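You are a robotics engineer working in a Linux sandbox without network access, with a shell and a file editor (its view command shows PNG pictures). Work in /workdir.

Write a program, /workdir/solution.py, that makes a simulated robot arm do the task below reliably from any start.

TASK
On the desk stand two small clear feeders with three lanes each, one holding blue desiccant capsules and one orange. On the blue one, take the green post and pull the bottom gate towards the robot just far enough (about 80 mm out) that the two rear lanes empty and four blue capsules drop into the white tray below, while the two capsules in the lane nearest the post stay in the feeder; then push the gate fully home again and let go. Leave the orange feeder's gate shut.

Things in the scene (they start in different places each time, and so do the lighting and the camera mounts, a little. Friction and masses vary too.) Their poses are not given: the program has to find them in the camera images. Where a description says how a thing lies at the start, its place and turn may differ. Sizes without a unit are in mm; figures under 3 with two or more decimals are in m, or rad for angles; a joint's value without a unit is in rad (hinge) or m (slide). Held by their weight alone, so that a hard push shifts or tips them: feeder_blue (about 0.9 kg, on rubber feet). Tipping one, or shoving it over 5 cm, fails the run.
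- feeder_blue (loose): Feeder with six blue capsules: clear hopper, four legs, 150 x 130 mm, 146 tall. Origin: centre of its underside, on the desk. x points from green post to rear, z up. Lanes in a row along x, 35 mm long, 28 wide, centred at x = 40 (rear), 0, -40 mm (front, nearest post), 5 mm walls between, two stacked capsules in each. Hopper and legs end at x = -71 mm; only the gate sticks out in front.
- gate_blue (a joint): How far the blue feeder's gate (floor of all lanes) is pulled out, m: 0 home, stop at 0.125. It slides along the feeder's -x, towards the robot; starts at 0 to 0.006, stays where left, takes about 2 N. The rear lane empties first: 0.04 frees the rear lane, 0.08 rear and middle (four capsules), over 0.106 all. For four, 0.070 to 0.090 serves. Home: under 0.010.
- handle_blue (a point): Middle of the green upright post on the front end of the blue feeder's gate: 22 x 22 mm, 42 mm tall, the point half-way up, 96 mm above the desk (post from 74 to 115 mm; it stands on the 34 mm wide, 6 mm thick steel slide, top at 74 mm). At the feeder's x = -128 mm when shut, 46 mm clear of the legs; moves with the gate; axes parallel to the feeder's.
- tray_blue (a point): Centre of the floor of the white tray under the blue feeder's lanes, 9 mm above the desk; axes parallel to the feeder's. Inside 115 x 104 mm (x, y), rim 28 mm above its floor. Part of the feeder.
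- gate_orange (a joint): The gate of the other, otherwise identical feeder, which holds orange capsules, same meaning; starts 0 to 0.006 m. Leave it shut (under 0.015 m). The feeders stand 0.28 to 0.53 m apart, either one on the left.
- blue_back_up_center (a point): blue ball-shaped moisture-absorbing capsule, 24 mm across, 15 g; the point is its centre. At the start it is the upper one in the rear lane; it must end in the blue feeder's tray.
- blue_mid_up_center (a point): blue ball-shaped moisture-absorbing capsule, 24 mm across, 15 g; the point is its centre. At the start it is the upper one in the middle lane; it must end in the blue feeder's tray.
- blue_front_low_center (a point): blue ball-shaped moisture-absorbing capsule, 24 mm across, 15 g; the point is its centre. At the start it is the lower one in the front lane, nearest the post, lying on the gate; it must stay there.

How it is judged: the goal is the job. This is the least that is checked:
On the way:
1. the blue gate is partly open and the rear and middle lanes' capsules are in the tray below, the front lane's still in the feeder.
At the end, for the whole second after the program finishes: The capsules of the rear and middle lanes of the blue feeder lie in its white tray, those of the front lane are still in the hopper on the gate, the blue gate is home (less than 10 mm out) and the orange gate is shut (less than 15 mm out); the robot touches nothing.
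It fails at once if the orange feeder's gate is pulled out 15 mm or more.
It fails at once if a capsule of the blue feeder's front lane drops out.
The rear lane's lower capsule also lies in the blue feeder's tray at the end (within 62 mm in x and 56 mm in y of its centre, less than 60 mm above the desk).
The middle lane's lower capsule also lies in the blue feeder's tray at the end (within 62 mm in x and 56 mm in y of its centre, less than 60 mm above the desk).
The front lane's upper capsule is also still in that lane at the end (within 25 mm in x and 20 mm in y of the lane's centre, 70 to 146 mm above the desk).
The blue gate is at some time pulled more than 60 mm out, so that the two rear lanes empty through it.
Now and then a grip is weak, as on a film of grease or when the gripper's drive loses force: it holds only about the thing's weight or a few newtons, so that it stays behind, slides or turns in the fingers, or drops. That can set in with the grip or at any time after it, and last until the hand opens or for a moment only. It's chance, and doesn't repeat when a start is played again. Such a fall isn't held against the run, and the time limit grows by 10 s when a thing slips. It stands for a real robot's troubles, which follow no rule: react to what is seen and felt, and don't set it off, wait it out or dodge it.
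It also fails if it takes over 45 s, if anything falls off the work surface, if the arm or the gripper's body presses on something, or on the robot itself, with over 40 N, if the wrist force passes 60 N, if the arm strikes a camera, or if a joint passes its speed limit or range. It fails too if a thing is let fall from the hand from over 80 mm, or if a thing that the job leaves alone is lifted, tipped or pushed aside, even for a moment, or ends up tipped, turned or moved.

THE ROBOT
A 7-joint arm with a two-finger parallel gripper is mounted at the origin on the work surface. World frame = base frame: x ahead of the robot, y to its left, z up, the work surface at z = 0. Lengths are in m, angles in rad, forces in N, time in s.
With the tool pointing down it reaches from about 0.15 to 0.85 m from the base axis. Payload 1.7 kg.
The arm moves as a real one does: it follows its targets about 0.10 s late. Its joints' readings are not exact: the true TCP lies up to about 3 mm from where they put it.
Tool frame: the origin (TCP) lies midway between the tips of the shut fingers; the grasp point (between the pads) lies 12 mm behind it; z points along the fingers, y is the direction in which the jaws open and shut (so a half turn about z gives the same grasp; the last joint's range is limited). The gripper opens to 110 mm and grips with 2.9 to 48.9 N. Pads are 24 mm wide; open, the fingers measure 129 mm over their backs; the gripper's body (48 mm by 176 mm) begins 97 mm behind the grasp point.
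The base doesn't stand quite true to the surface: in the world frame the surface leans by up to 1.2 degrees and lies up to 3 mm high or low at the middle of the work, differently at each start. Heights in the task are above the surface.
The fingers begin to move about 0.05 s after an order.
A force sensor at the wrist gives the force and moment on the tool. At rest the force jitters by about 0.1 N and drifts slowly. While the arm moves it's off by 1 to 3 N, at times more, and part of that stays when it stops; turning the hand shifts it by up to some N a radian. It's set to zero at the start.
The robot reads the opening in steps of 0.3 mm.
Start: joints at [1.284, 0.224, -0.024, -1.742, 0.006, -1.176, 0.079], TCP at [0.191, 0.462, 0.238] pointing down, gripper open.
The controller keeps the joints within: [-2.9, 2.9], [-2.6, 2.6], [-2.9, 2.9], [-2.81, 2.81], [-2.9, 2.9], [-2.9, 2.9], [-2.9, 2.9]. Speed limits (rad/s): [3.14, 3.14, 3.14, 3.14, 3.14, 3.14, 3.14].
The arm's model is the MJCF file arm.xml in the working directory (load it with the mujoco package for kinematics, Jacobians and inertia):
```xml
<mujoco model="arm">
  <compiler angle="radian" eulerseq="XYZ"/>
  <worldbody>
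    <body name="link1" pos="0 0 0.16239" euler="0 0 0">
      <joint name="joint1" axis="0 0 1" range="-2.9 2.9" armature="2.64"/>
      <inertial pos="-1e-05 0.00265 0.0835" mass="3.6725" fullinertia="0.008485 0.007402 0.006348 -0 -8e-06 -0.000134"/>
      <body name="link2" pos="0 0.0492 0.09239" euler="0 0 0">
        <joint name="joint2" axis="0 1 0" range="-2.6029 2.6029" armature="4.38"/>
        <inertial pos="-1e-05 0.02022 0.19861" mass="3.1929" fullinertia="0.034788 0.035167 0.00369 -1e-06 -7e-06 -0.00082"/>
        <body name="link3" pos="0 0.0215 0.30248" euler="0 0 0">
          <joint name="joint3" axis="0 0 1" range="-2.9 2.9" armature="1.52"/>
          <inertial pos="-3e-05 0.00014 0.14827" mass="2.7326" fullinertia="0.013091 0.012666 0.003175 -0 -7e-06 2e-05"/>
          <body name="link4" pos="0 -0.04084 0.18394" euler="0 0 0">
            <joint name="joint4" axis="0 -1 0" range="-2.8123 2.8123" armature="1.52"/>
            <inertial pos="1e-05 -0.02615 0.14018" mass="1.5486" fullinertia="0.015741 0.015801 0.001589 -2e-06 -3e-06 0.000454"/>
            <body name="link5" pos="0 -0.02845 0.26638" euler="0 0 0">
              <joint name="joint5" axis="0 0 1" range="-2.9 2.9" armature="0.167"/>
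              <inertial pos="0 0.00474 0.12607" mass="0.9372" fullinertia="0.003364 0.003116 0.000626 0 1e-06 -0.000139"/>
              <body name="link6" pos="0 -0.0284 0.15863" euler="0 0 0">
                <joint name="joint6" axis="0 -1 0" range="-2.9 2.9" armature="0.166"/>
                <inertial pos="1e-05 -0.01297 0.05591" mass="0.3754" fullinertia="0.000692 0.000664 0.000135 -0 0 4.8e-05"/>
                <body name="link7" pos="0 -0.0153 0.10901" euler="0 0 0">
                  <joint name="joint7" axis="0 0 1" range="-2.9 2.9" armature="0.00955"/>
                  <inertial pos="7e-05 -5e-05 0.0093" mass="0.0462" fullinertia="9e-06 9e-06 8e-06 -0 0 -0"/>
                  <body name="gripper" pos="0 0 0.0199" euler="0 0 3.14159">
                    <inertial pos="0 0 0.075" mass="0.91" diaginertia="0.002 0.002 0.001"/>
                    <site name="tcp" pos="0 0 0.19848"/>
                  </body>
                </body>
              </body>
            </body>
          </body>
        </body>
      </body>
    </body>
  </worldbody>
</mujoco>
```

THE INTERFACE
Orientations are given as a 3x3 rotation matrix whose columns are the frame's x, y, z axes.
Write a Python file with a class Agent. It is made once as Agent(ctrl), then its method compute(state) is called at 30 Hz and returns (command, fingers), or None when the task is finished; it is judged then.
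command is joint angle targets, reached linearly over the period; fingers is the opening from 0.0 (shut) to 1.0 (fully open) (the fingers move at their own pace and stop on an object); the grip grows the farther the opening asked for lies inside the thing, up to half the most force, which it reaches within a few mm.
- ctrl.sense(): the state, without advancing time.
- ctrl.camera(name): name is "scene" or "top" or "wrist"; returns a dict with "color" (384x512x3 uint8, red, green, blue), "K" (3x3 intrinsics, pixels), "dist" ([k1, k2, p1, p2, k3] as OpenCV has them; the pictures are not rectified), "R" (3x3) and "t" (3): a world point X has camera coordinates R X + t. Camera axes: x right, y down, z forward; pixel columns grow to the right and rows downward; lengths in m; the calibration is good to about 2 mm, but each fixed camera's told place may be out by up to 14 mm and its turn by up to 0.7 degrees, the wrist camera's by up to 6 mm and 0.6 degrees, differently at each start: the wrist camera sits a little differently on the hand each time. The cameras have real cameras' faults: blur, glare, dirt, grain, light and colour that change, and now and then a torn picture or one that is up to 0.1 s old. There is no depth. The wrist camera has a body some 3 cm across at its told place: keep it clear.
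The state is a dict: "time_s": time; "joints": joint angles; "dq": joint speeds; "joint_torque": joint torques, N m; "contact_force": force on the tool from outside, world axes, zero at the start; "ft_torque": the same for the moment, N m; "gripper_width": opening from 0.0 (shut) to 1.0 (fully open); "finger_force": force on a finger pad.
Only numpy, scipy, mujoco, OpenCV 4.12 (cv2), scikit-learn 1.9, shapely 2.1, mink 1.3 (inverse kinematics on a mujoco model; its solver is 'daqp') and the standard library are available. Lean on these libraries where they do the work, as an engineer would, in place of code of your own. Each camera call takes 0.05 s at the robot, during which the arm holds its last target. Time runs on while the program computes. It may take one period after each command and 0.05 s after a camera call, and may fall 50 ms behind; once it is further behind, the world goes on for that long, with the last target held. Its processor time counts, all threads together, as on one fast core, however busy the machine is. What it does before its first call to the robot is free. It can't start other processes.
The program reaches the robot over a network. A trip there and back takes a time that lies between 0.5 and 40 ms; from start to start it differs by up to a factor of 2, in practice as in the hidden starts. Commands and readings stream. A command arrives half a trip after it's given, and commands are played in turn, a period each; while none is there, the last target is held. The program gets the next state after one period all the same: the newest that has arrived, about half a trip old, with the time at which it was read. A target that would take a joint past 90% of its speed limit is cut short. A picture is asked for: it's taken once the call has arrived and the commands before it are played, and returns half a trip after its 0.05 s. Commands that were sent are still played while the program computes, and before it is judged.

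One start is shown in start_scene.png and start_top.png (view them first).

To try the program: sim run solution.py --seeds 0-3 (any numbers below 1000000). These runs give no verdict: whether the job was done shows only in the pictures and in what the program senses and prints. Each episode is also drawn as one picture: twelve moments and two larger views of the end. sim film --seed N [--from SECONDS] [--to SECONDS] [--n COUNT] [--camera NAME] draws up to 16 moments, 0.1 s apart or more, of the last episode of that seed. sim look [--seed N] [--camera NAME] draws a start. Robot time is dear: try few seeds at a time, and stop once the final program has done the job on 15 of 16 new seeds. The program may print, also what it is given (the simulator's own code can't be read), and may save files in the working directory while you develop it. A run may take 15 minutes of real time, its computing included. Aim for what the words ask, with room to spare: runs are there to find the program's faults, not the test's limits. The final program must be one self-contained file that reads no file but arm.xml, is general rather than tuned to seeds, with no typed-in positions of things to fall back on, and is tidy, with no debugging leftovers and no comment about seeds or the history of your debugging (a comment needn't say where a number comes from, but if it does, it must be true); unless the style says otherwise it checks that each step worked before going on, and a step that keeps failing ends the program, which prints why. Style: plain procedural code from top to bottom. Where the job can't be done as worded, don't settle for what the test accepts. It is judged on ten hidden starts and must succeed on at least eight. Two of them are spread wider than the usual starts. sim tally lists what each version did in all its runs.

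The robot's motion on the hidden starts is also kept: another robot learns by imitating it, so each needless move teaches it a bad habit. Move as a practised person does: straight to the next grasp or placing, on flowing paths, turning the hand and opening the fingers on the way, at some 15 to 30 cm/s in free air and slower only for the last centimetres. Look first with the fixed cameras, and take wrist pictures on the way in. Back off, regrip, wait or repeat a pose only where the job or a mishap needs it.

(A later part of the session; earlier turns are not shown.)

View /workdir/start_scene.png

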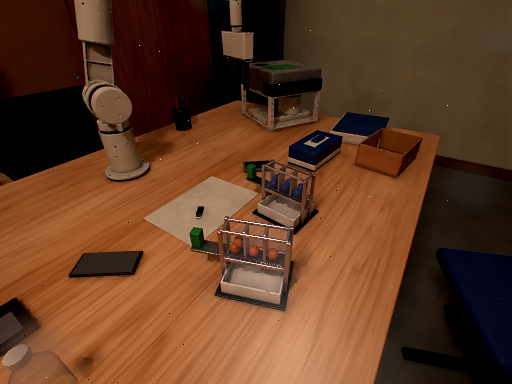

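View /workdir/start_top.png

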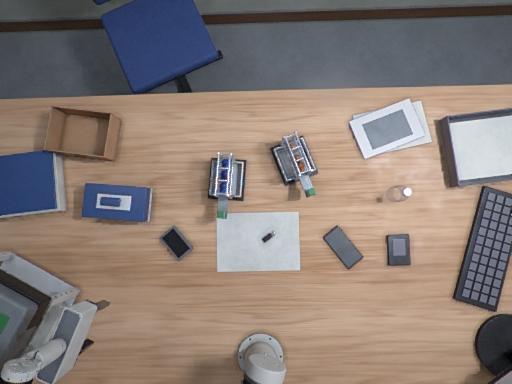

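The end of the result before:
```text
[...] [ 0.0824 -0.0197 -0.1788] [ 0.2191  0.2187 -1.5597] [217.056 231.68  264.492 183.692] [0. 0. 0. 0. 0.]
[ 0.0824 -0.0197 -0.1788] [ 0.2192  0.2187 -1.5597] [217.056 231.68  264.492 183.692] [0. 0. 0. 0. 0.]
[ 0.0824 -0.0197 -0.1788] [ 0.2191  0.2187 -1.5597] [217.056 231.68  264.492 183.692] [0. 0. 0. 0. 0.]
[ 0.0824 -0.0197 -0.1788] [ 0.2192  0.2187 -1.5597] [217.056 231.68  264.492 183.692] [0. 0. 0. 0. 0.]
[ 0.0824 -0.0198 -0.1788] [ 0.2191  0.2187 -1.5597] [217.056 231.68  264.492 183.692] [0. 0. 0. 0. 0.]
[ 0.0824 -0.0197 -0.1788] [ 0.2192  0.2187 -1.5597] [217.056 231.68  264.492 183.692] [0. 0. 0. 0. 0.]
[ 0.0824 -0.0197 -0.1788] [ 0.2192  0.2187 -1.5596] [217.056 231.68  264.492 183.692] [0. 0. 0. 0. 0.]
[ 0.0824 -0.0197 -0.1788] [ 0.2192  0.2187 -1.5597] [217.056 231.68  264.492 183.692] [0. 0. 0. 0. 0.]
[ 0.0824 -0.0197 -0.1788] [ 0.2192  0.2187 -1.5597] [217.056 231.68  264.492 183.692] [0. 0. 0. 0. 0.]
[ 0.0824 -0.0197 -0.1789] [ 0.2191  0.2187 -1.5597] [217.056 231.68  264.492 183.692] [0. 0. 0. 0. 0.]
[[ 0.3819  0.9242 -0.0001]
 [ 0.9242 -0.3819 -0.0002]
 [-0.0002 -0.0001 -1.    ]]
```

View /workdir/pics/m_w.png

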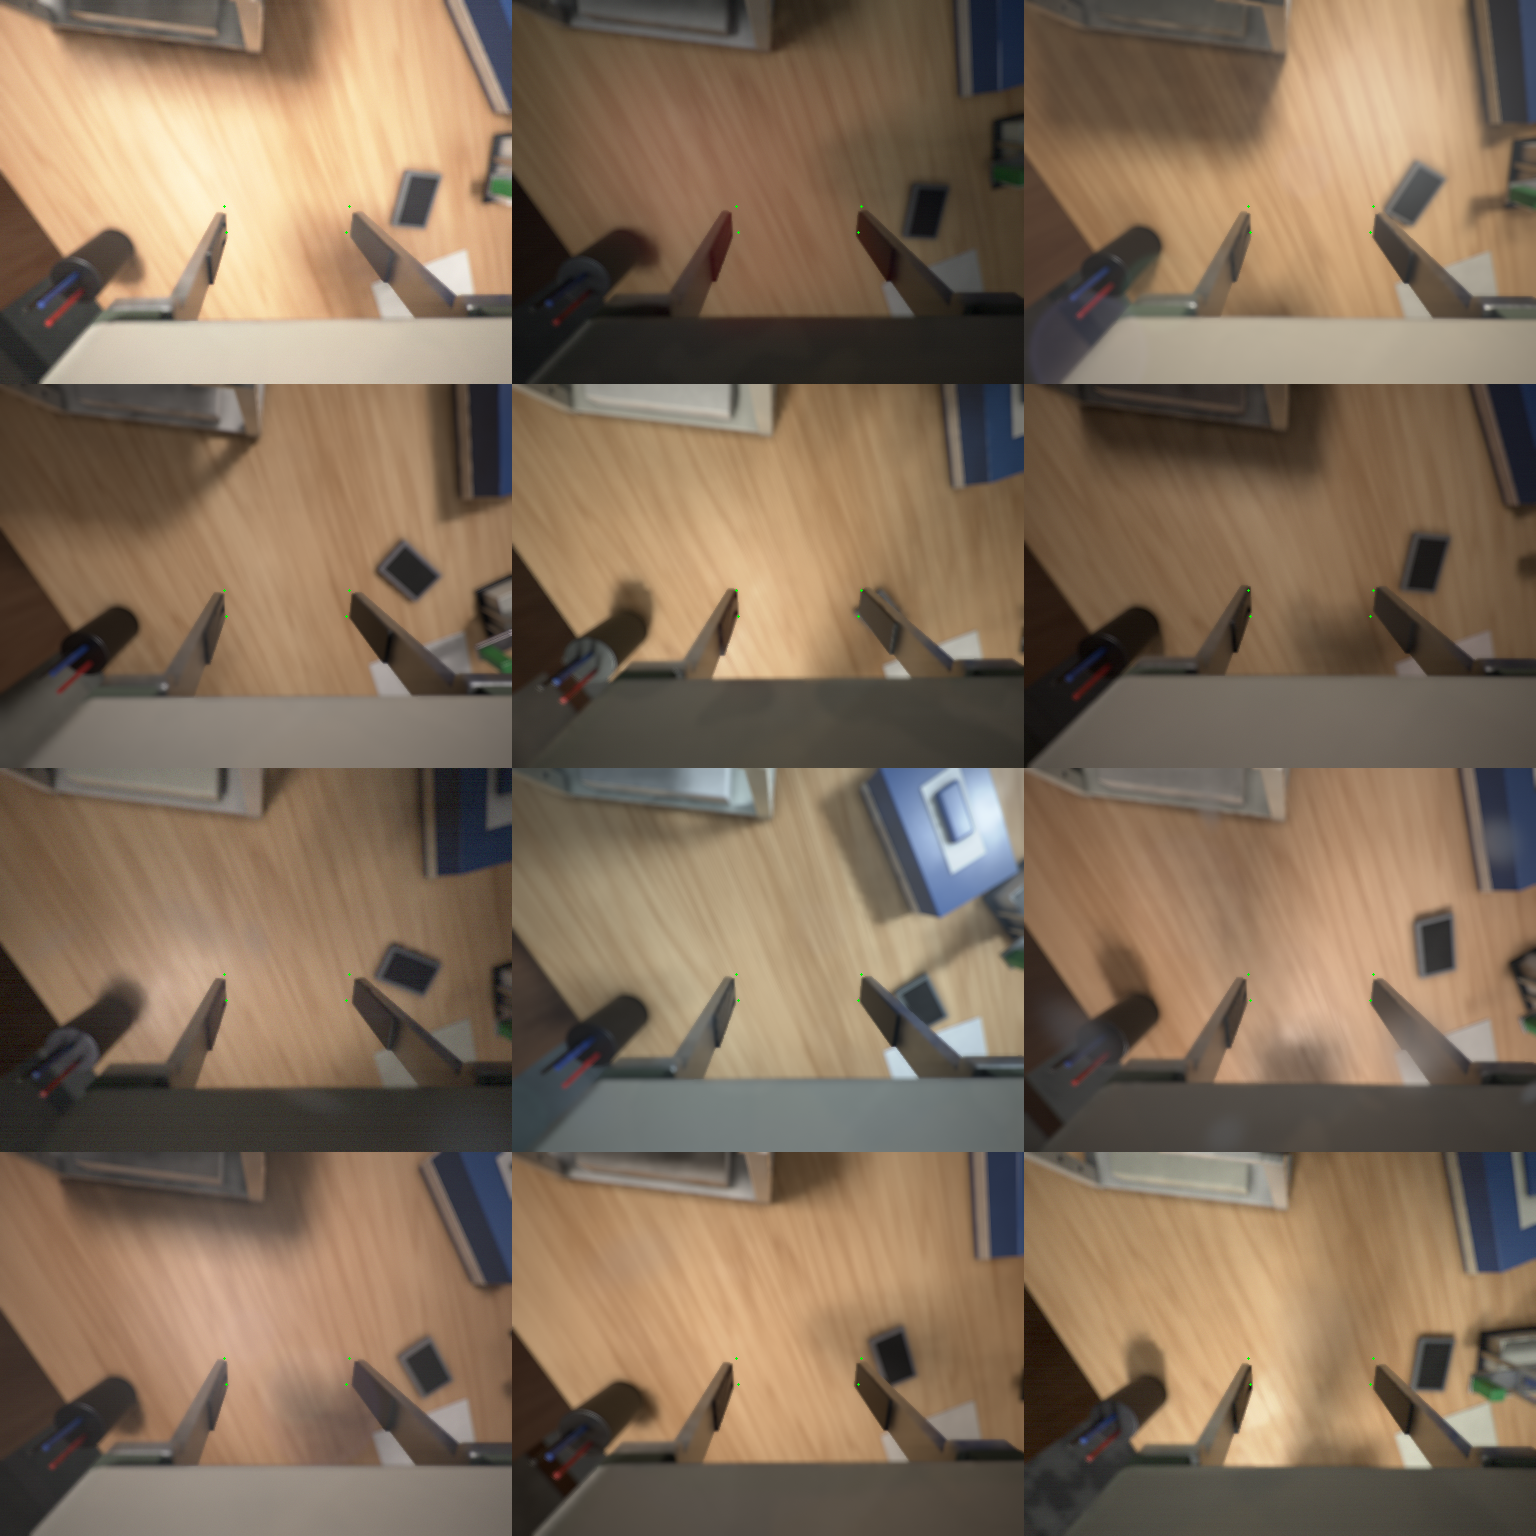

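```bash
cd /workdir; cat > vis.py <<'E'
import cv2, numpy as np
def rot_z(a):
    c,s=np.cos(a),np.sin(a); return np.array([[c,-s,0],[s,c,0],[0,0,1.]])
def project(cam,pts):
    pts=np.asarray(pts,float)
    X=pts.reshape(-1,3)@cam['R'].T+cam['t']
    return cv2.projectPoints(X,np.zeros(3),np.zeros(3),cam['K'],np.asarray(cam['dist'],float))[0].reshape(pts.shape[:-1]+(2,))
def on_plane(cam,px,z):
    n=cv2.undistortPoints(np.array(px,float).reshape(1,1,2),cam['K'],np.asarray(cam['dist'],float)).ravel()
    ray=cam['R'].T@[*n,1];eye=-cam['R'].T@cam['t']
    return eye+ray*(z-eye[2])/ray[2]
def maps(cam):
    im=cv2.GaussianBlur(cam['color'].astype(np.float32),(0,0),0.8)
    r,g,b=cv2.split(im);s=r+g+b+30
    return (g-np.maximum(r,b))/s,(b-np.maximum(r,g))/s
def sample(img,px):
    px=px.astype(np.float32)
    return cv2.remap(img,px.reshape(1,-1,2),None,cv2.INTER_LINEAR).reshape(px.shape[:-1])
def find(cam):
    green,blue=maps(cam)
    n,lab,st,cen=cv2.connectedComponentsWithStats((green>0.04).astype(np.uint8))
    out=[]
    yaws=np.radians(np.arange(-75,75.1,1))
    for i in range(1,n):
        if not 12<st[i,4]<250: continue
        post=on_plane(cam,cen[i],0.105)
        loc=np.array([[[x,y,0] for x in(.091,.131,.171)] for y in(0,-.003,.003,-.028,.028)])
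        pts=np.array([post+loc@rot_z(a).T for a in yaws])
        v=sample(blue,project(cam,pts))
        sc=v[:,:3].mean(1)-np.maximum(v[:,3:].max(1),0)
        sc=(sc.mean(1)+sc.min(1))/2
        k=sc.argmax()
        out.append((sc[k],post,yaws[k],st[i,4],green[lab==i].max()))
    return sorted(out,key=lambda o:-o[0])
if __name__=='__main__':
    import pickle,time
    for i in range(12):
        c=pickle.load(open(f'data/p{i}.pkl','rb'))['top']
        t=time.time();o=find(c);t=time.time()-t
        print(i,'%.3f'%t,[(round(float(a),3),p[:2].round(3).tolist(),round(np.degrees(y)),int(n),round(float(g),2)) for a,p,y,n,g in o])
E
python3 vis.py
```

```text
0 0.007 [(0.1, [0.527, 0.322], -16, 31, 0.1), (-0.009, [0.52, -0.17], 47, 45, 0.14)]
1 0.005 [(0.177, [0.485, -0.19], 14, 44, 0.11), (0.004, [0.502, 0.352], 75, 46, 0.13)]
2 0.006 [(0.171, [0.518, 0.313], -12, 43, 0.16), (0.0, [0.073, -0.785], -75, 13, 0.1), (-0.015, [0.532, -0.131], -38, 50, 0.17)]
3 0.006 [(0.118, [0.471, -0.137], 3, 43, 0.15), (0.0, [0.155, 0.838], 12, 139, 0.19), (-0.049, [0.484, 0.154], -5, 25, 0.11)]
4 0.006 [(0.176, [0.541, 0.134], -14, 44, 0.15), (0.0, [0.167, 0.847], 12, 50, 0.18), (-0.021, [0.468, -0.14], 10, 29, 0.12)]
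5 0.005 [(0.169, [0.457, -0.221], -8, 51, 0.11), (0.02, [0.567, 0.305], 4, 41, 0.09)]
6 0.007 [(0.16, [0.502, 0.174], -4, 41, 0.14), (0.014, [0.045, -0.759], -75, 14, 0.11), (0.0, [0.057, -0.831], -26, 37, 0.13), (-0.004, [0.566, -0.142], 2, 40, 0.13)]
7 0.005 [(0.2, [0.509, -0.05], -9, 59, 0.16), (-0.009, [0.515, 0.3], 6, 65, 0.16)]
8 0.005 [(0.194, [0.521, 0.177], 11, 52, 0.16), (-0.024, [0.558, -0.188], 33, 36, 0.15)]
9 0.008 [(0.163, [0.497, -0.252], 7, 59, 0.12), (0.005, [0.048, -0.757], -52, 14, 0.16), (0.002, [0.06, -0.798], -23, 14, 0.1), (0.0, [0.024, -0.807], -75, 18, 0.16), (-0.011, [0.582, 0.189], 3, 48, 0.12)]
10 0.005 [(0.172, [0.557, 0.182], -12, 37, 0.12), (0.008, [0.52, -0.2], -17, 46, 0.12)]
11 0.006 [(0.116, [0.424, 0.258], -15, 73, 0.13), (0.0, [0.14, 0.845], 22, 146, 0.1), (-0.009, [0.453, -0.201], -23, 37, 0.1)]
```

```bash
cd /workdir; (sed '/^if __name__/,$d' vis.py; cat <<'E'
import mujoco,mink,pickle,os
class Agent:
    def __init__(s,ctrl):
        s.c=ctrl; s.m=mujoco.MjModel.from_xml_path('arm.xml'); s.cfg=mink.Configuration(s.m); s.fk=mink.Configuration(s.m)
        s.task=mink.FrameTask('tcp','site',1.,.5); s.post=mink.PostureTask(s.m,1e-3)
        s.log=[];s.pics=[];s.g=s.run()
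    def compute(s,st):
        s.st=st
        r=next(s.g,None)
        if r is None: pickle.dump((s.log,s.pics),open('data/r%d.pkl'%len([f for f in os.listdir('data') if f[0]=='r']),'wb'))
        return r
    def tcp(s):
        s.fk.update(s.st['joints']);return s.fk.get_transform_frame_to_world('tcp','site')
    def cmd(s,p,yaw,w):
        R=rot_z(yaw)@np.diag([1,-1,-1.])
        s.task.set_target(mink.SE3.from_rotation_and_translation(mink.SO3.from_matrix(R),p))
        for _ in range(3): s.cfg.integrate_inplace(mink.solve_ik(s.cfg,[s.task,s.post],1.,'daqp',1e-6),1.)
        s.p,s.yaw,s.w=p,yaw,w
        s.log.append(dict(s.st,cmd=p,tcp=s.tcp().translation(),w=w,yaw=yaw))
        return s.cfg.q.copy(),w/.11
    def move(s,p,yaw,w,T):
        p0,y0,w0=s.p,s.yaw,s.w;n=int(T*30)
        for i in range(1,n+1):
            u=i/n;u=u**3*(10-15*u+6*u*u)
            yield s.cmd(p0+(p-p0)*u,y0+(yaw-y0)*u,w0+(w-w0)*u)
    def pic(s,tag,n='wrist'):
        c=s.c.camera(n);s.pics.append((tag,n,c,s.st,s.c.sense()));return c
    def run(s):
        s.cfg.update(s.st['joints']);s.post.set_target(s.st['joints'])
        T=s.tcp();s.p=T.translation();R=T.rotation().as_matrix();s.yaw=np.arctan2(R[1,0],R[0,0]);s.w=.11
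        _,post,yaw,_,_=find(s.pic('start','top'))[0];s.pic('start')
        ax=rot_z(yaw)[:,0]
        for z,T,w in((.2,2.5,.11),(.16,.7,.06),(.13,.7,.06)):
            yield from s.move(np.array([*post[:2],z]),yaw,w,T)
            yield from s.move(s.p,yaw,w,.3)
            c=s.pic('z%.2f'%z)
            g,b=maps(c);n,lab,st,cen=cv2.connectedComponentsWithStats((g>0.04).astype(np.uint8))
            k=1+np.argmin([np.linalg.norm(cen[i]-project(c,post))+1000*(st[i,4]<60) for i in range(1,n)])
            post=on_plane(c,cen[k],.103);print(post,yaw)
        p=np.array([*post[:2],.088])
        yield from s.move(p,yaw,.04,.8)
        yield from s.move(p,yaw,.04,.3);s.pic('down')
        yield from s.move(p,yaw,.018,1.)
        yield from s.move(p,yaw,.018,.3);s.pic('grip')
        yield from s.move(p-.077*ax,yaw,.018,1.4)
        yield from s.move(s.p,yaw,.018,.3);s.pic('out');s.pic('out','scene');s.pic('out','top')
        yield from s.move(s.p,yaw,.018,.3)
        yield from s.move(p,yaw,.018,1.4)
        yield from s.move(p+.007*ax,yaw,.018,1.)
        yield from s.move(s.p,yaw,.018,.3);s.pic('home')
        yield from s.move(s.p,yaw,.05,.5)
        yield from s.move(s.p+[0,0,.08],yaw,.06,.8);s.pic('end')
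E
) > probe2.py; sim run probe2.py --seeds 1-1;  sim run probe2.py --seeds 2-2
cat > show.py <<'E'
import pickle,sys,cv2,numpy as np
from vis import rot_z
log,pics=pickle.load(open(f'data/r{sys.argv[1]}.pkl','rb'))
ims=[]
for p in pics:
    im=p[2]['color'][:,:,::-1].copy();cv2.putText(im,p[0],(5,15),0,.5,(0,255,255));ims.append(im)
while len(ims)%4: ims.append(ims[0]*0)
cv2.imwrite(f'pics/r{sys.argv[1]}.png',np.vstack([np.hstack(ims[i:i+4]) for i in range(0,len(ims),4)]))
if len(sys.argv)>2:
  np.set_printoptions(precision=1,suppress=True,floatmode='fixed')
  R=rot_z(log[-1]['yaw']);p0=log[-1]['cmd']*[1,1,0]
  for l in log[::int(sys.argv[2])]:
    print('%.2f'%l['time_s'],(l['cmd']-p0)@R*1e3,(l['tcp']-p0)@R*1e3,l['contact_force']@R,'w %.1f %.1f f %.1f'%(l['w']*1e3,l['gripper_width']*110,l['finger_force']),l['ft_torque']@R*100)
E
python3 show.py 0 3; python3 show.py 1
```

View /workdir/pics/r0.png

View /workdir/pics/r1.png

```text
seed 1: ran (15.63 s)
  peaks (forces smoothed over 0.04 s; joint_speed as a share of its limit): {'wrist_N': 8.3, 'joint_speed': 0.42}
  printed:
    [ 0.48701759 -0.20731509  0.103     ] 0.24434609527920614
    [ 0.4871083  -0.20749435  0.103     ] 0.24434609527920614
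    [ 0.48827585 -0.20764958  0.103     ] 0.24434609527920614
seed 1 drawn, picture: /workdir/pics/film_13_1.png
1 run
seed 2: ran (15.5 s)
  peaks (forces smoothed over 0.04 s; joint_speed as a share of its limit): {'wrist_N': 5.25, 'joint_speed': 0.14}
  printed:
    [0.49696611 0.30509334 0.103     ] -0.20943951023931956
    [0.49725236 0.30576094 0.103     ] -0.20943951023931956
    [0.49993445 0.30549716 0.103     ] -0.20943951023931956
seed 2 drawn, picture: /workdir/pics/film_14_2.png
1 run
0.00 [-133.7  721.5  238.2] [-133.7  721.6  238.2] [0.0 0.0 0.0] w 110.0 110.0 f 0.0 [ 0.1 -0.8  0.2]
0.27 [-133.5  720.6  238.2] [-133.7  721.6  238.2] [ 0.0  0.1 -0.1] w 110.0 110.0 f 0.0 [ 1.2 -0.3 -0.1]
0.37 [-132.8  716.6  238.0] [-133.7  721.5  238.4] [ 0.2 -0.0  0.1] w 110.0 110.0 f 0.0 [ 1.1 -0.5  0.0]
0.47 [-131.2  708.0  237.5] [-133.9  720.2  238.2] [-0.1  0.9  0.3] w 110.0 110.0 f 0.0 [3.9 1.3 0.6]
0.57 [-128.6  693.8  236.7] [-132.9  714.8  237.8] [0.7 1.3 1.0] w 110.0 110.0 f 0.0 [ 5.0  1.2 -0.2]
0.67 [-124.9  673.2  235.6] [-130.8  704.1  237.2] [-0.9  1.0 -1.1] w 110.0 110.0 f 0.0 [4.6 1.5 0.8]
0.77 [-120.0  646.2  234.1] [-127.6  687.5  236.3] [ 0.1  1.5 -0.8] w 110.0 110.0 f 0.0 [ 4.4  0.6 -0.1]
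0.87 [-113.9  612.9  232.3] [-123.4  664.7  235.1] [-0.8  1.0 -1.1] w 110.0 110.0 f 0.0 [5.9 1.0 1.2]
0.97 [-106.8  573.9  230.2] [-118.0  635.8  233.7] [ 0.8  0.7 -0.6] w 110.0 110.0 f 0.0 [4.1 1.0 0.6]
1.07 [-98.8 529.8 227.8] [-111.6  600.7  231.9] [-3.0  0.6  0.4] w 110.0 110.0 f 0.0 [3.3 0.9 0.4]
1.17 [-90.0 481.8 225.2] [-104.5  560.4  229.7] [-3.8 -0.4 -2.7] w 110.0 110.0 f 0.0 [ 2.9  0.3 -0.0]
1.27 [-80.7 431.0 222.4] [-96.3 515.3 227.3] [-0.2  1.3  0.6] w 110.0 110.0 f 0.0 [ 2.4  1.5 -0.9]
1.37 [-71.2 378.5 219.6] [-87.4 466.5 224.7] [0.4 0.7 1.9] w 110.0 110.0 f 0.0 [1.3 1.4 0.3]
1.47 [-61.6 325.9 216.7] [-77.9 415.1 222.0] [-0.7  1.8 -2.4] w 110.0 110.0 f 0.0 [1.6 1.5 0.4]
1.57 [-52.2 274.4 213.9] [-69.0 362.4 219.2] [-2.7  1.1 -0.8] w 110.0 110.0 f 0.0 [-0.3  2.4  0.1]
1.67 [-43.3 225.3 211.3] [-60.2 310.4 216.1] [-5.0  3.0 -0.0] w 110.0 110.0 f 0.0 [-1.2  1.9  0.4]
1.77 [-35.0 179.8 208.8] [-50.9 259.8 213.5] [-4.8  1.3  0.8] w 110.0 110.0 f 0.0 [-1.8  1.9  1.5]
1.87 [-27.5 139.0 206.6] [-42.3 211.8 210.9] [-3.6  1.1  5.2] w 110.0 110.0 f 0.0 [ 3.0 -1.0  0.3]
1.97 [-21.1 103.7 204.7] [-34.5 166.4 208.6] [-3.4  1.5  0.8] w 110.0 110.0 f 0.0 [-4.7  0.8  0.1]
2.07 [-15.8  74.6 203.1] [-27.7 126.8 206.4] [-3.9  0.6  0.1] w 110.0 110.0 f 0.0 [-3.4  1.3 -1.2]
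2.17 [-11.7  51.9 201.8] [-21.8  93.2 204.6] [-2.3  0.4 -1.1] w 110.0 110.0 f 0.0 [-4.0  1.2 -1.1]
2.27 [ -8.7  35.5 201.0] [-17.1  65.8 203.1] [-2.6 -0.6  1.1] w 110.0 110.0 f 0.0 [-3.3  1.8 -1.3]
2.37 [ -6.8  25.2 200.4] [-13.5  44.9 201.9] [-3.3  0.2  0.7] w 110.0 110.0 f 0.0 [-3.9  1.9 -1.0]
2.47 [ -5.8  19.8 200.1] [-10.9  30.4 201.2] [-4.3 -0.7 -0.1] w 110.0 110.0 f 0.0 [-3.8  1.5 -1.8]
2.57 [ -5.5  18.1 200.0] [ -8.9  22.0 200.7] [-4.4  0.4 -0.7] w 110.0 110.0 f 0.0 [-2.2  2.2 -1.6]
2.67 [ -5.5  17.9 200.0] [ -7.1  18.6 200.4] [-4.4  0.3  0.5] w 110.0 110.0 f 0.0 [-1.4  1.4 -1.2]
2.77 [ -5.5  17.9 200.0] [ -6.2  18.1 200.3] [-4.7  0.5  0.1] w 110.0 110.0 f 0.0 [-0.9  2.1 -1.5]
2.87 [ -5.5  17.9 200.0] [ -5.8  18.3 200.2] [-4.6  0.8 -0.0] w 110.0 110.0 f 0.0 [-0.1  2.0 -2.0]
2.97 [ -5.5  17.9 200.0] [ -5.6  18.3 200.2] [-4.7  0.6  0.0] w 109.9 110.0 f 0.0 [ 1.0  2.5 -1.4]
3.16 [ -5.6  17.1 198.0] [ -5.4  18.3 200.1] [-4.5  0.4 -0.1] w 107.5 110.0 f 0.0 [ 1.7  2.6 -1.6]
3.26 [ -6.0  14.3 191.6] [ -5.5  18.0 199.7] [-4.3  0.7  0.1] w 99.5 109.1 f 0.0 [ 3.0  3.4 -0.5]
3.36 [ -6.7  10.1 181.8] [ -4.7  16.0 197.1] [-5.4  0.8  0.4] w 87.2 104.5 f 0.0 [ 0.8  1.8 -2.2]
3.46 [ -7.4   5.6 171.4] [ -5.3  12.7 189.3] [-4.6  0.5  0.9] w 74.3 94.9 f 0.0 [ 1.6  1.7 -1.3]
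3.56 [ -7.9   2.2 163.7] [ -6.7   8.6 178.5] [-5.2  0.3 -0.7] w 64.6 82.5 f 0.0 [ 1.0  2.5 -1.5]
3.66 [ -8.1   0.8 160.3] [ -7.8   4.4 168.3] [-4.7  0.2 -1.2] w 60.4 70.5 f 0.0 [ 0.3  2.2 -1.4]
3.76 [ -8.1   0.6 160.0] [ -8.6   1.6 161.8] [-4.0  0.2 -0.8] w 60.0 62.7 f 0.0 [-0.5  2.9 -1.4]
3.86 [ -8.1   0.6 160.0] [ -8.6   0.6 159.8] [-4.5  0.5 -0.3] w 60.0 60.3 f 0.0 [ 0.2  2.0 -1.4]
3.96 [ -8.1   0.6 160.0] [ -8.3   0.4 159.8] [-4.6  0.6  0.1] w 60.0 60.0 f 0.0 [ 0.8  1.2 -1.6]
4.06 [ -8.1   0.6 160.0] [ -8.3   0.4 159.8] [-4.3  0.6  0.2] w 60.0 60.0 f 0.0 [ 1.0  2.4 -1.5]
4.25 [ -8.1   0.6 158.5] [ -8.3   0.4 159.8] [-4.6  0.4  0.0] w 60.0 60.0 f 0.0 [ 1.5  2.1 -1.2]
4.35 [ -8.1   0.6 153.7] [ -8.1   0.3 159.6] [-4.5  0.5  0.6] w 60.0 60.0 f 0.0 [ 1.6  2.6 -1.1]
4.45 [ -8.1   0.5 146.3] [ -7.5   0.7 157.8] [-4.7  0.4  0.9] w 60.0 60.0 f 0.0 [ 1.1  2.7 -2.2]
4.55 [ -8.1   0.5 138.6] [ -7.4   0.8 152.2] [-3.3  0.1  1.1] w 60.0 60.0 f 0.0 [-0.1  3.1 -1.2]
4.65 [ -8.1   0.5 132.7] [ -7.8   0.9 144.1] [-3.7 -0.7  0.5] w 60.0 60.0 f 0.0 [ 1.0  1.8 -1.1]
4.75 [ -8.1   0.4 130.2] [ -8.2   0.9 136.4] [-4.0  0.5  0.3] w 60.0 60.0 f 0.0 [ 1.3  2.7 -1.8]
4.85 [ -8.1   0.4 130.0] [ -8.4   0.8 131.4] [-4.0  0.5 -0.1] w 60.0 60.0 f 0.0 [ 0.3  1.6 -1.0]
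4.95 [ -8.1   0.4 130.0] [ -8.3   0.6 129.9] [-4.7  0.1 -0.0] w 60.0 60.0 f 0.0 [-0.0  2.3 -2.1]
5.05 [ -8.1   0.4 130.0] [ -8.2   0.4 129.9] [-4.6  0.3  0.2] w 60.0 60.0 f 0.0 [ 0.8  1.5 -1.5]
5.15 [ -8.1   0.4 130.0] [ -8.1   0.4 129.9] [-4.5  0.4  0.3] w 60.0 60.0 f 0.0 [ 1.0  2.2 -2.3]
5.34 [ -8.1   0.4 128.5] [ -8.1   0.4 129.9] [-4.5  0.3  0.1] w 59.3 60.0 f 0.0 [ 0.1  2.6 -1.9]
5.44 [ -7.9   0.4 123.6] [ -7.9   0.3 129.8] [-4.3  0.2  0.3] w 57.0 59.6 f 0.0 [ 0.5  1.5 -1.9]
5.54 [ -7.7   0.3 115.4] [ -7.5   0.2 127.7] [-3.8  0.2  1.1] w 53.1 58.4 f 0.0 [-0.4  2.4 -1.5]
5.64 [ -7.5   0.2 105.7] [ -7.4   0.2 121.6] [-3.6  0.4  0.0] w 48.4 55.3 f 0.0 [ 1.3  2.7 -2.4]
5.74 [-7.2  0.1 96.8] [ -7.4   0.3 112.4] [-4.6  1.2 -0.1] w 44.2 51.0 f 0.0 [ 1.2  2.0 -1.6]
5.84 [-7.1  0.0 90.7] [ -7.5   0.4 102.5] [-4.1  0.3  0.0] w 41.3 46.7 f 0.0 [ 1.1  2.2 -1.3]
5.94 [-7.0  0.0 88.2] [-7.5  0.3 94.2] [-4.8  0.5 -0.5] w 40.1 43.0 f 0.0 [ 0.9  1.9 -1.1]
6.04 [-7.0 -0.0 88.0] [-7.5  0.2 89.3] [-4.5 -0.1  0.1] w 40.0 40.8 f 0.0 [ 0.6  1.1 -2.8]
6.14 [-7.0 -0.0 88.0] [-7.3  0.0 87.9] [-4.5  0.5  0.0] w 40.0 40.2 f 0.0 [-0.0  2.8 -1.6]
6.24 [-7.0 -0.0 88.0] [-7.1 -0.1 87.9] [-4.5  0.3  0.2] w 40.0 39.9 f 0.0 [ 0.4  2.6 -1.1]
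6.34 [-7.0 -0.0 88.0] [-7.1 -0.1 87.9] [-4.7  0.6  0.1] w 40.0 39.9 f 0.0 [ 0.4  2.4 -1.9]
6.54 [-7.0 -0.0 88.0] [-7.1 -0.1 87.9] [-4.8  0.5  0.1] w 39.6 39.9 f 0.0 [ 0.7  2.7 -1.4]
6.64 [-7.0 -0.0 88.0] [-7.1 -0.1 87.9] [-4.7  0.4  0.1] w 38.1 39.9 f 0.0 [ 0.7  2.3 -2.7]
6.74 [-7.0 -0.0 88.0] [-7.1 -0.1 87.9] [-4.6  0.4  0.1] w 35.4 38.9 f 0.0 [ 0.2  1.8 -1.3]
6.84 [-7.0 -0.0 88.0] [-7.1 -0.1 87.9] [-4.8  0.4  0.1] w 31.7 36.8 f 0.0 [ 0.9  1.8 -1.7]
6.94 [-7.0 -0.0 88.0] [-7.1 -0.1 87.9] [-4.4  0.5  0.0] w 27.6 33.7 f 0.0 [ 0.3  2.3 -1.2]
7.04 [-7.0 -0.0 88.0] [-7.1 -0.1 87.9] [-4.6  0.5  0.1] w 23.8 30.0 f 0.0 [ 0.9  1.8 -1.7]
7.14 [-7.0 -0.0 88.0] [-7.0 -0.4 87.9] [-5.5 -2.1  0.3] w 20.7 26.0 f 1.1 [-46.8  21.7  -1.1]
7.24 [-7.0 -0.0 88.0] [-7.0 -0.4 87.9] [-5.2 -2.2  0.2] w 18.8 22.3 f 1.1 [-46.6  14.9  -0.7]
7.34 [-7.0 -0.0 88.0] [-7.0 -0.3 87.9] [-5.4 -0.3  1.0] w 18.1 21.9 f 24.4 [-5.5 17.1 14.5]
7.44 [-7.0 -0.0 88.0] [-7.0 -0.3 87.9] [-5.6 -0.5  1.2] w 18.0 21.9 f 24.4 [-4.9 16.0 14.6]
7.54 [-7.0 -0.0 88.0] [-7.0 -0.3 87.9] [-5.5 -0.5  1.0] w 18.0 21.9 f 24.4 [-5.0 16.7 15.8]
7.64 [-7.0 -0.0 88.0] [-7.0 -0.3 87.9] [-5.2 -0.7  0.9] w 18.0 21.9 f 24.4 [-8.7 12.2 15.6]
7.74 [-7.0  0.0 88.0] [-7.0 -0.3 87.9] [-5.3 -1.0  1.4] w 18.0 21.9 f 24.4 [-13.1  15.1  15.2]
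7.94 [-7.6 -0.0 88.0] [-7.0 -0.1 87.9] [-4.8 -1.0  0.3] w 18.0 21.9 f 24.4 [-17.4   6.5  11.8]
8.04 [-9.7 -0.0 88.0] [-7.0 -0.0 87.9] [-3.7 -0.9 -0.4] w 18.0 21.9 f 24.4 [-13.0 -20.3   9.0]
8.14 [-14.0  -0.0  88.0] [-7.4  0.4 87.9] [-2.6 -1.4 -0.1] w 18.0 21.9 f 24.3 [-30.0 -34.2  -4.0]
8.24 [-20.5  -0.0  88.0] [-9.3  0.8 87.9] [-2.3 -1.6 -0.4] w 18.0 21.9 f 24.3 [-41.1 -41.0 -18.4]
8.34 [-29.0   0.0  88.0] [-14.7   0.9  88.0] [-2.3 -1.8  0.7] w 18.0 21.9 f 24.3 [-25.8 -41.4 -17.4]
8.44 [-38.7  -0.0  88.0] [-22.3   0.8  88.1] [-2.4 -0.1  1.6] w 18.0 21.9 f 24.3 [ -7.2 -44.3 -13.7]
8.54 [-48.9   0.0  88.0] [-31.4   0.8  88.2] [-2.3  1.4  2.1] w 18.0 21.9 f 24.3 [  9.4 -45.8 -10.8]
8.64 [-58.9   0.0  88.0] [-41.6   0.8  88.2] [-2.8  1.4  3.1] w 18.0 21.9 f 24.3 [ 24.8 -48.8 -10.2]
8.74 [-67.8   0.0  88.0] [-52.0   0.8  88.1] [-2.4  1.4  5.0] w 18.0 21.9 f 24.4 [ 42.0 -60.8  -7.9]
8.84 [-75.0  -0.0  88.0] [-61.8   0.7  88.1] [-2.4  1.1  3.5] w 18.0 21.9 f 24.4 [ 53.3 -59.0  -5.2]
8.94 [-80.1   0.0  88.0] [-70.3   0.6  88.0] [-3.4  2.5  2.3] w 18.0 21.9 f 24.4 [ 58.3 -60.4   0.7]
9.04 [-82.9   0.0  88.0] [-76.9   0.5  88.0] [-2.8  2.1  2.8] w 18.0 21.9 f 24.4 [ 67.6 -57.4   3.6]
9.14 [-83.9   0.0  88.0] [-81.3   0.4  87.9] [-3.1  2.7  3.3] w 18.0 21.9 f 24.4 [ 69.7 -57.4   6.2]
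9.24 [-84.0   0.0  88.0] [-83.4   0.3  87.9] [-2.9  2.7  2.9] w 18.0 21.9 f 24.4 [ 73.7 -56.8   9.5]
9.34 [-84.0   0.0  88.0] [-83.9   0.2  87.9] [-3.1  2.8  3.4] w 18.0 21.9 f 24.4 [ 79.4 -57.4   8.9]
9.44 [-84.0   0.0  88.0] [-83.9   0.2  87.9] [-3.3  3.0  3.4] w 18.0 21.9 f 24.4 [ 80.0 -52.9   9.4]
9.54 [-84.0   0.0  88.0] [-83.9   0.2  87.9] [-3.0  3.0  3.2] w 18.0 21.9 f 24.4 [ 79.8 -51.2   9.5]
9.92 [-84.0   0.0  88.0] [-83.9   0.1  87.9] [-3.0  2.9  3.0] w 18.0 21.9 f 24.5 [ 83.0 -55.1  14.9]
10.02 [-84.0   0.0  88.0] [-83.9   0.1  88.0] [-2.8  3.2  2.7] w 18.0 21.9 f 24.5 [ 85.2 -56.3  14.7]
10.12 [-84.0  -0.0  88.0] [-83.9   0.1  88.0] [-2.8  3.0  2.5] w 18.0 21.9 f 24.4 [ 86.0 -54.2  14.6]
10.22 [-83.4   0.0  88.0] [-83.9   0.1  88.0] [-2.6  3.1  2.5] w 18.0 21.9 f 24.4 [ 84.4 -54.3  14.9]
10.32 [-81.3   0.0  88.0] [-83.9   0.1  88.0] [-2.8  3.0  2.8] w 18.0 21.9 f 24.5 [ 85.3 -53.3  15.4]
10.42 [-77.0   0.0  88.0] [-83.8   0.1  88.1] [-3.9  4.0  3.0] w 18.0 21.9 f 24.5 [ 99.1 -29.0  25.8]
10.52 [-70.5   0.0  88.0] [-83.0  -0.2  88.3] [-6.8  3.9  4.5] w 18.0 21.9 f 24.6 [114.4  25.8  42.8]
10.62 [-62.0  -0.0  88.0] [-77.4  -0.4  88.3] [-5.8  4.6  4.2] w 18.0 21.9 f 24.6 [118.3  24.6  47.2]
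10.72 [-52.3   0.0  88.0] [-69.5  -0.4  88.2] [-7.2  4.6  5.6] w 18.0 21.9 f 24.6 [117.1  27.6  44.0]
10.82 [-42.1  -0.0  88.0] [-60.4  -0.3  88.2] [-7.5  6.3  5.5] w 18.0 21.9 f 24.5 [120.7  30.1  42.6]
10.92 [-32.1  -0.0  88.0] [-50.4  -0.3  88.3] [-5.9  5.7  6.9] w 18.0 21.9 f 24.5 [121.8  33.2  41.8]
11.02 [-23.2  -0.0  88.0] [-40.0  -0.3  88.3] [-7.0  5.3  6.7] w 18.0 21.9 f 24.5 [121.7  36.8  41.0]
11.12 [-16.0   0.0  88.0] [-30.3  -0.2  88.2] [-6.0  5.1  6.0] w 18.0 21.9 f 24.5 [116.7  36.5  39.3]
11.22 [-10.9  -0.0  88.0] [-21.8  -0.1  88.1] [-5.9  5.9  5.4] w 18.0 21.9 f 24.5 [114.3  35.5  38.3]
11.32 [-8.1 -0.0 88.0] [-15.1  -0.1  88.0] [-5.8  6.8  4.9] w 18.0 21.9 f 24.5 [113.1  34.1  38.6]
11.42 [-7.1 -0.0 88.0] [-10.7  -0.0  87.9] [-5.6  5.3  3.7] w 18.0 21.9 f 24.5 [110.6  32.5  37.1]
11.52 [-7.0  0.0 88.0] [-8.4 -0.0 87.9] [-5.9  4.7  4.1] w 18.0 21.9 f 24.5 [109.7  32.2  37.5]
11.62 [-6.9 -0.0 88.0] [-7.8 -0.0 87.9] [-6.2  5.2  3.8] w 18.0 21.9 f 24.5 [107.8  32.7  38.5]
11.72 [-6.4  0.0 88.0] [-7.8 -0.0 87.9] [-6.1  4.9  3.8] w 18.0 21.9 f 24.5 [108.4  33.3  39.0]
11.82 [-5.5  0.0 88.0] [-7.6 -0.0 87.9] [-6.1  5.1  3.7] w 18.0 21.9 f 24.5 [109.3  35.1  39.1]
11.92 [-4.4  0.0 88.0] [-7.1 -0.0 87.9] [-6.3  5.4  3.8] w 18.0 21.9 f 24.5 [109.5  34.4  40.6]
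12.02 [-3.1  0.0 88.0] [-6.8 -0.4 87.9] [-7.4  3.7  3.9] w 18.0 21.9 f 24.5 [89.1 67.8 42.4]
12.12 [-1.8  0.0 88.0] [-5.9 -0.9 87.9] [-8.2  3.0  2.8] w 18.0 21.9 f 24.5 [67.0 76.2 37.6]
12.22 [-0.9 -0.0 88.0] [-4.3 -1.2 87.9] [-8.4  1.8  2.8] w 18.0 21.9 f 24.5 [46.3 83.5 22.3]
12.32 [-0.2  0.0 88.0] [-2.8 -1.2 87.9] [-8.7  0.7  1.5] w 18.0 21.9 f 24.4 [30.2 83.2  9.2]
12.42 [-0.0  0.0 88.0] [-1.5 -1.1 87.9] [-8.6 -0.1  1.2] w 18.0 21.9 f 24.4 [16.2 75.1 -1.8]
12.52 [ 0.0  0.0 88.0] [-0.6 -0.9 87.9] [-8.2 -0.1  0.5] w 18.0 21.9 f 24.4 [  3.7  68.2 -10.2]
12.62 [ 0.0  0.0 88.0] [-0.2 -0.8 87.9] [-7.4 -0.9 -0.6] w 18.0 21.9 f 24.4 [ -8.0  59.7 -16.4]
12.72 [ 0.0  0.0 88.0] [-0.0 -0.7 87.9] [-7.5 -1.3 -1.0] w 18.0 21.9 f 24.4 [-16.0  54.0 -19.7]
12.82 [ 0.0  0.0 88.0] [ 0.0 -0.5 87.9] [-6.9 -1.5 -1.5] w 18.1 21.9 f 24.4 [-22.2  47.6 -23.0]
13.02 [ 0.0  0.0 88.0] [ 0.1 -0.4 87.9] [-6.5 -2.0 -2.0] w 21.9 21.9 f 24.4 [-30.2  35.8 -31.2]
13.12 [ 0.0  0.0 88.0] [ 0.2 -0.3 87.9] [-6.1 -1.7 -1.9] w 32.0 21.9 f 24.4 [-29.1  33.8 -25.2]
13.22 [ 0.0  0.0 88.0] [ 1.1  0.5 88.0] [-3.9 -0.0  0.7] w 43.3 26.0 f 0.0 [ 1.2  1.7 -2.2]
13.32 [ 0.0  0.0 88.0] [ 1.5  0.8 87.9] [-4.4  0.6  0.1] w 49.4 36.5 f 0.0 [ 1.6  1.4 -1.3]
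13.42 [ 0.0  0.0 88.1] [ 1.5  0.9 87.9] [-4.5  0.3  0.0] w 50.0 46.0 f 0.0 [ 0.5  2.6 -1.3]
13.52 [ 0.0  0.0 90.8] [ 1.4  1.0 87.9] [-4.5  0.6  0.3] w 50.4 49.4 f 0.0 [ 0.5  2.2 -0.7]
13.62 [  0.0   0.0 100.2] [ 1.2  1.5 88.2] [-4.7 -0.1 -0.3] w 51.5 50.1 f 0.0 [ 0.5  2.3 -1.0]
13.72 [  0.0   0.0 115.7] [ 0.6  2.5 92.2] [-5.0  0.2 -1.4] w 53.5 51.0 f 0.0 [ 2.4  3.4 -3.0]
13.82 [  0.0   0.0 134.2] [  0.3   1.7 104.0] [-3.8 -1.5 -1.9] w 55.8 52.5 f 0.0 [ 1.1  2.3 -1.3]
13.92 [  0.0   0.0 151.2] [  0.5   0.9 121.3] [-5.0  0.1  0.6] w 57.9 54.4 f 0.0 [-0.3  2.2 -2.6]
14.02 [  0.0   0.0 162.8] [  0.9   0.7 139.9] [-4.6 -0.9 -0.7] w 59.4 56.9 f 0.0 [ 0.7  2.8 -1.3]
14.12 [  0.0   0.0 167.6] [  1.2   0.5 155.7] [-4.0 -0.0  0.2] w 59.9 58.7 f 0.0 [ 0.7  2.1 -1.1]
```

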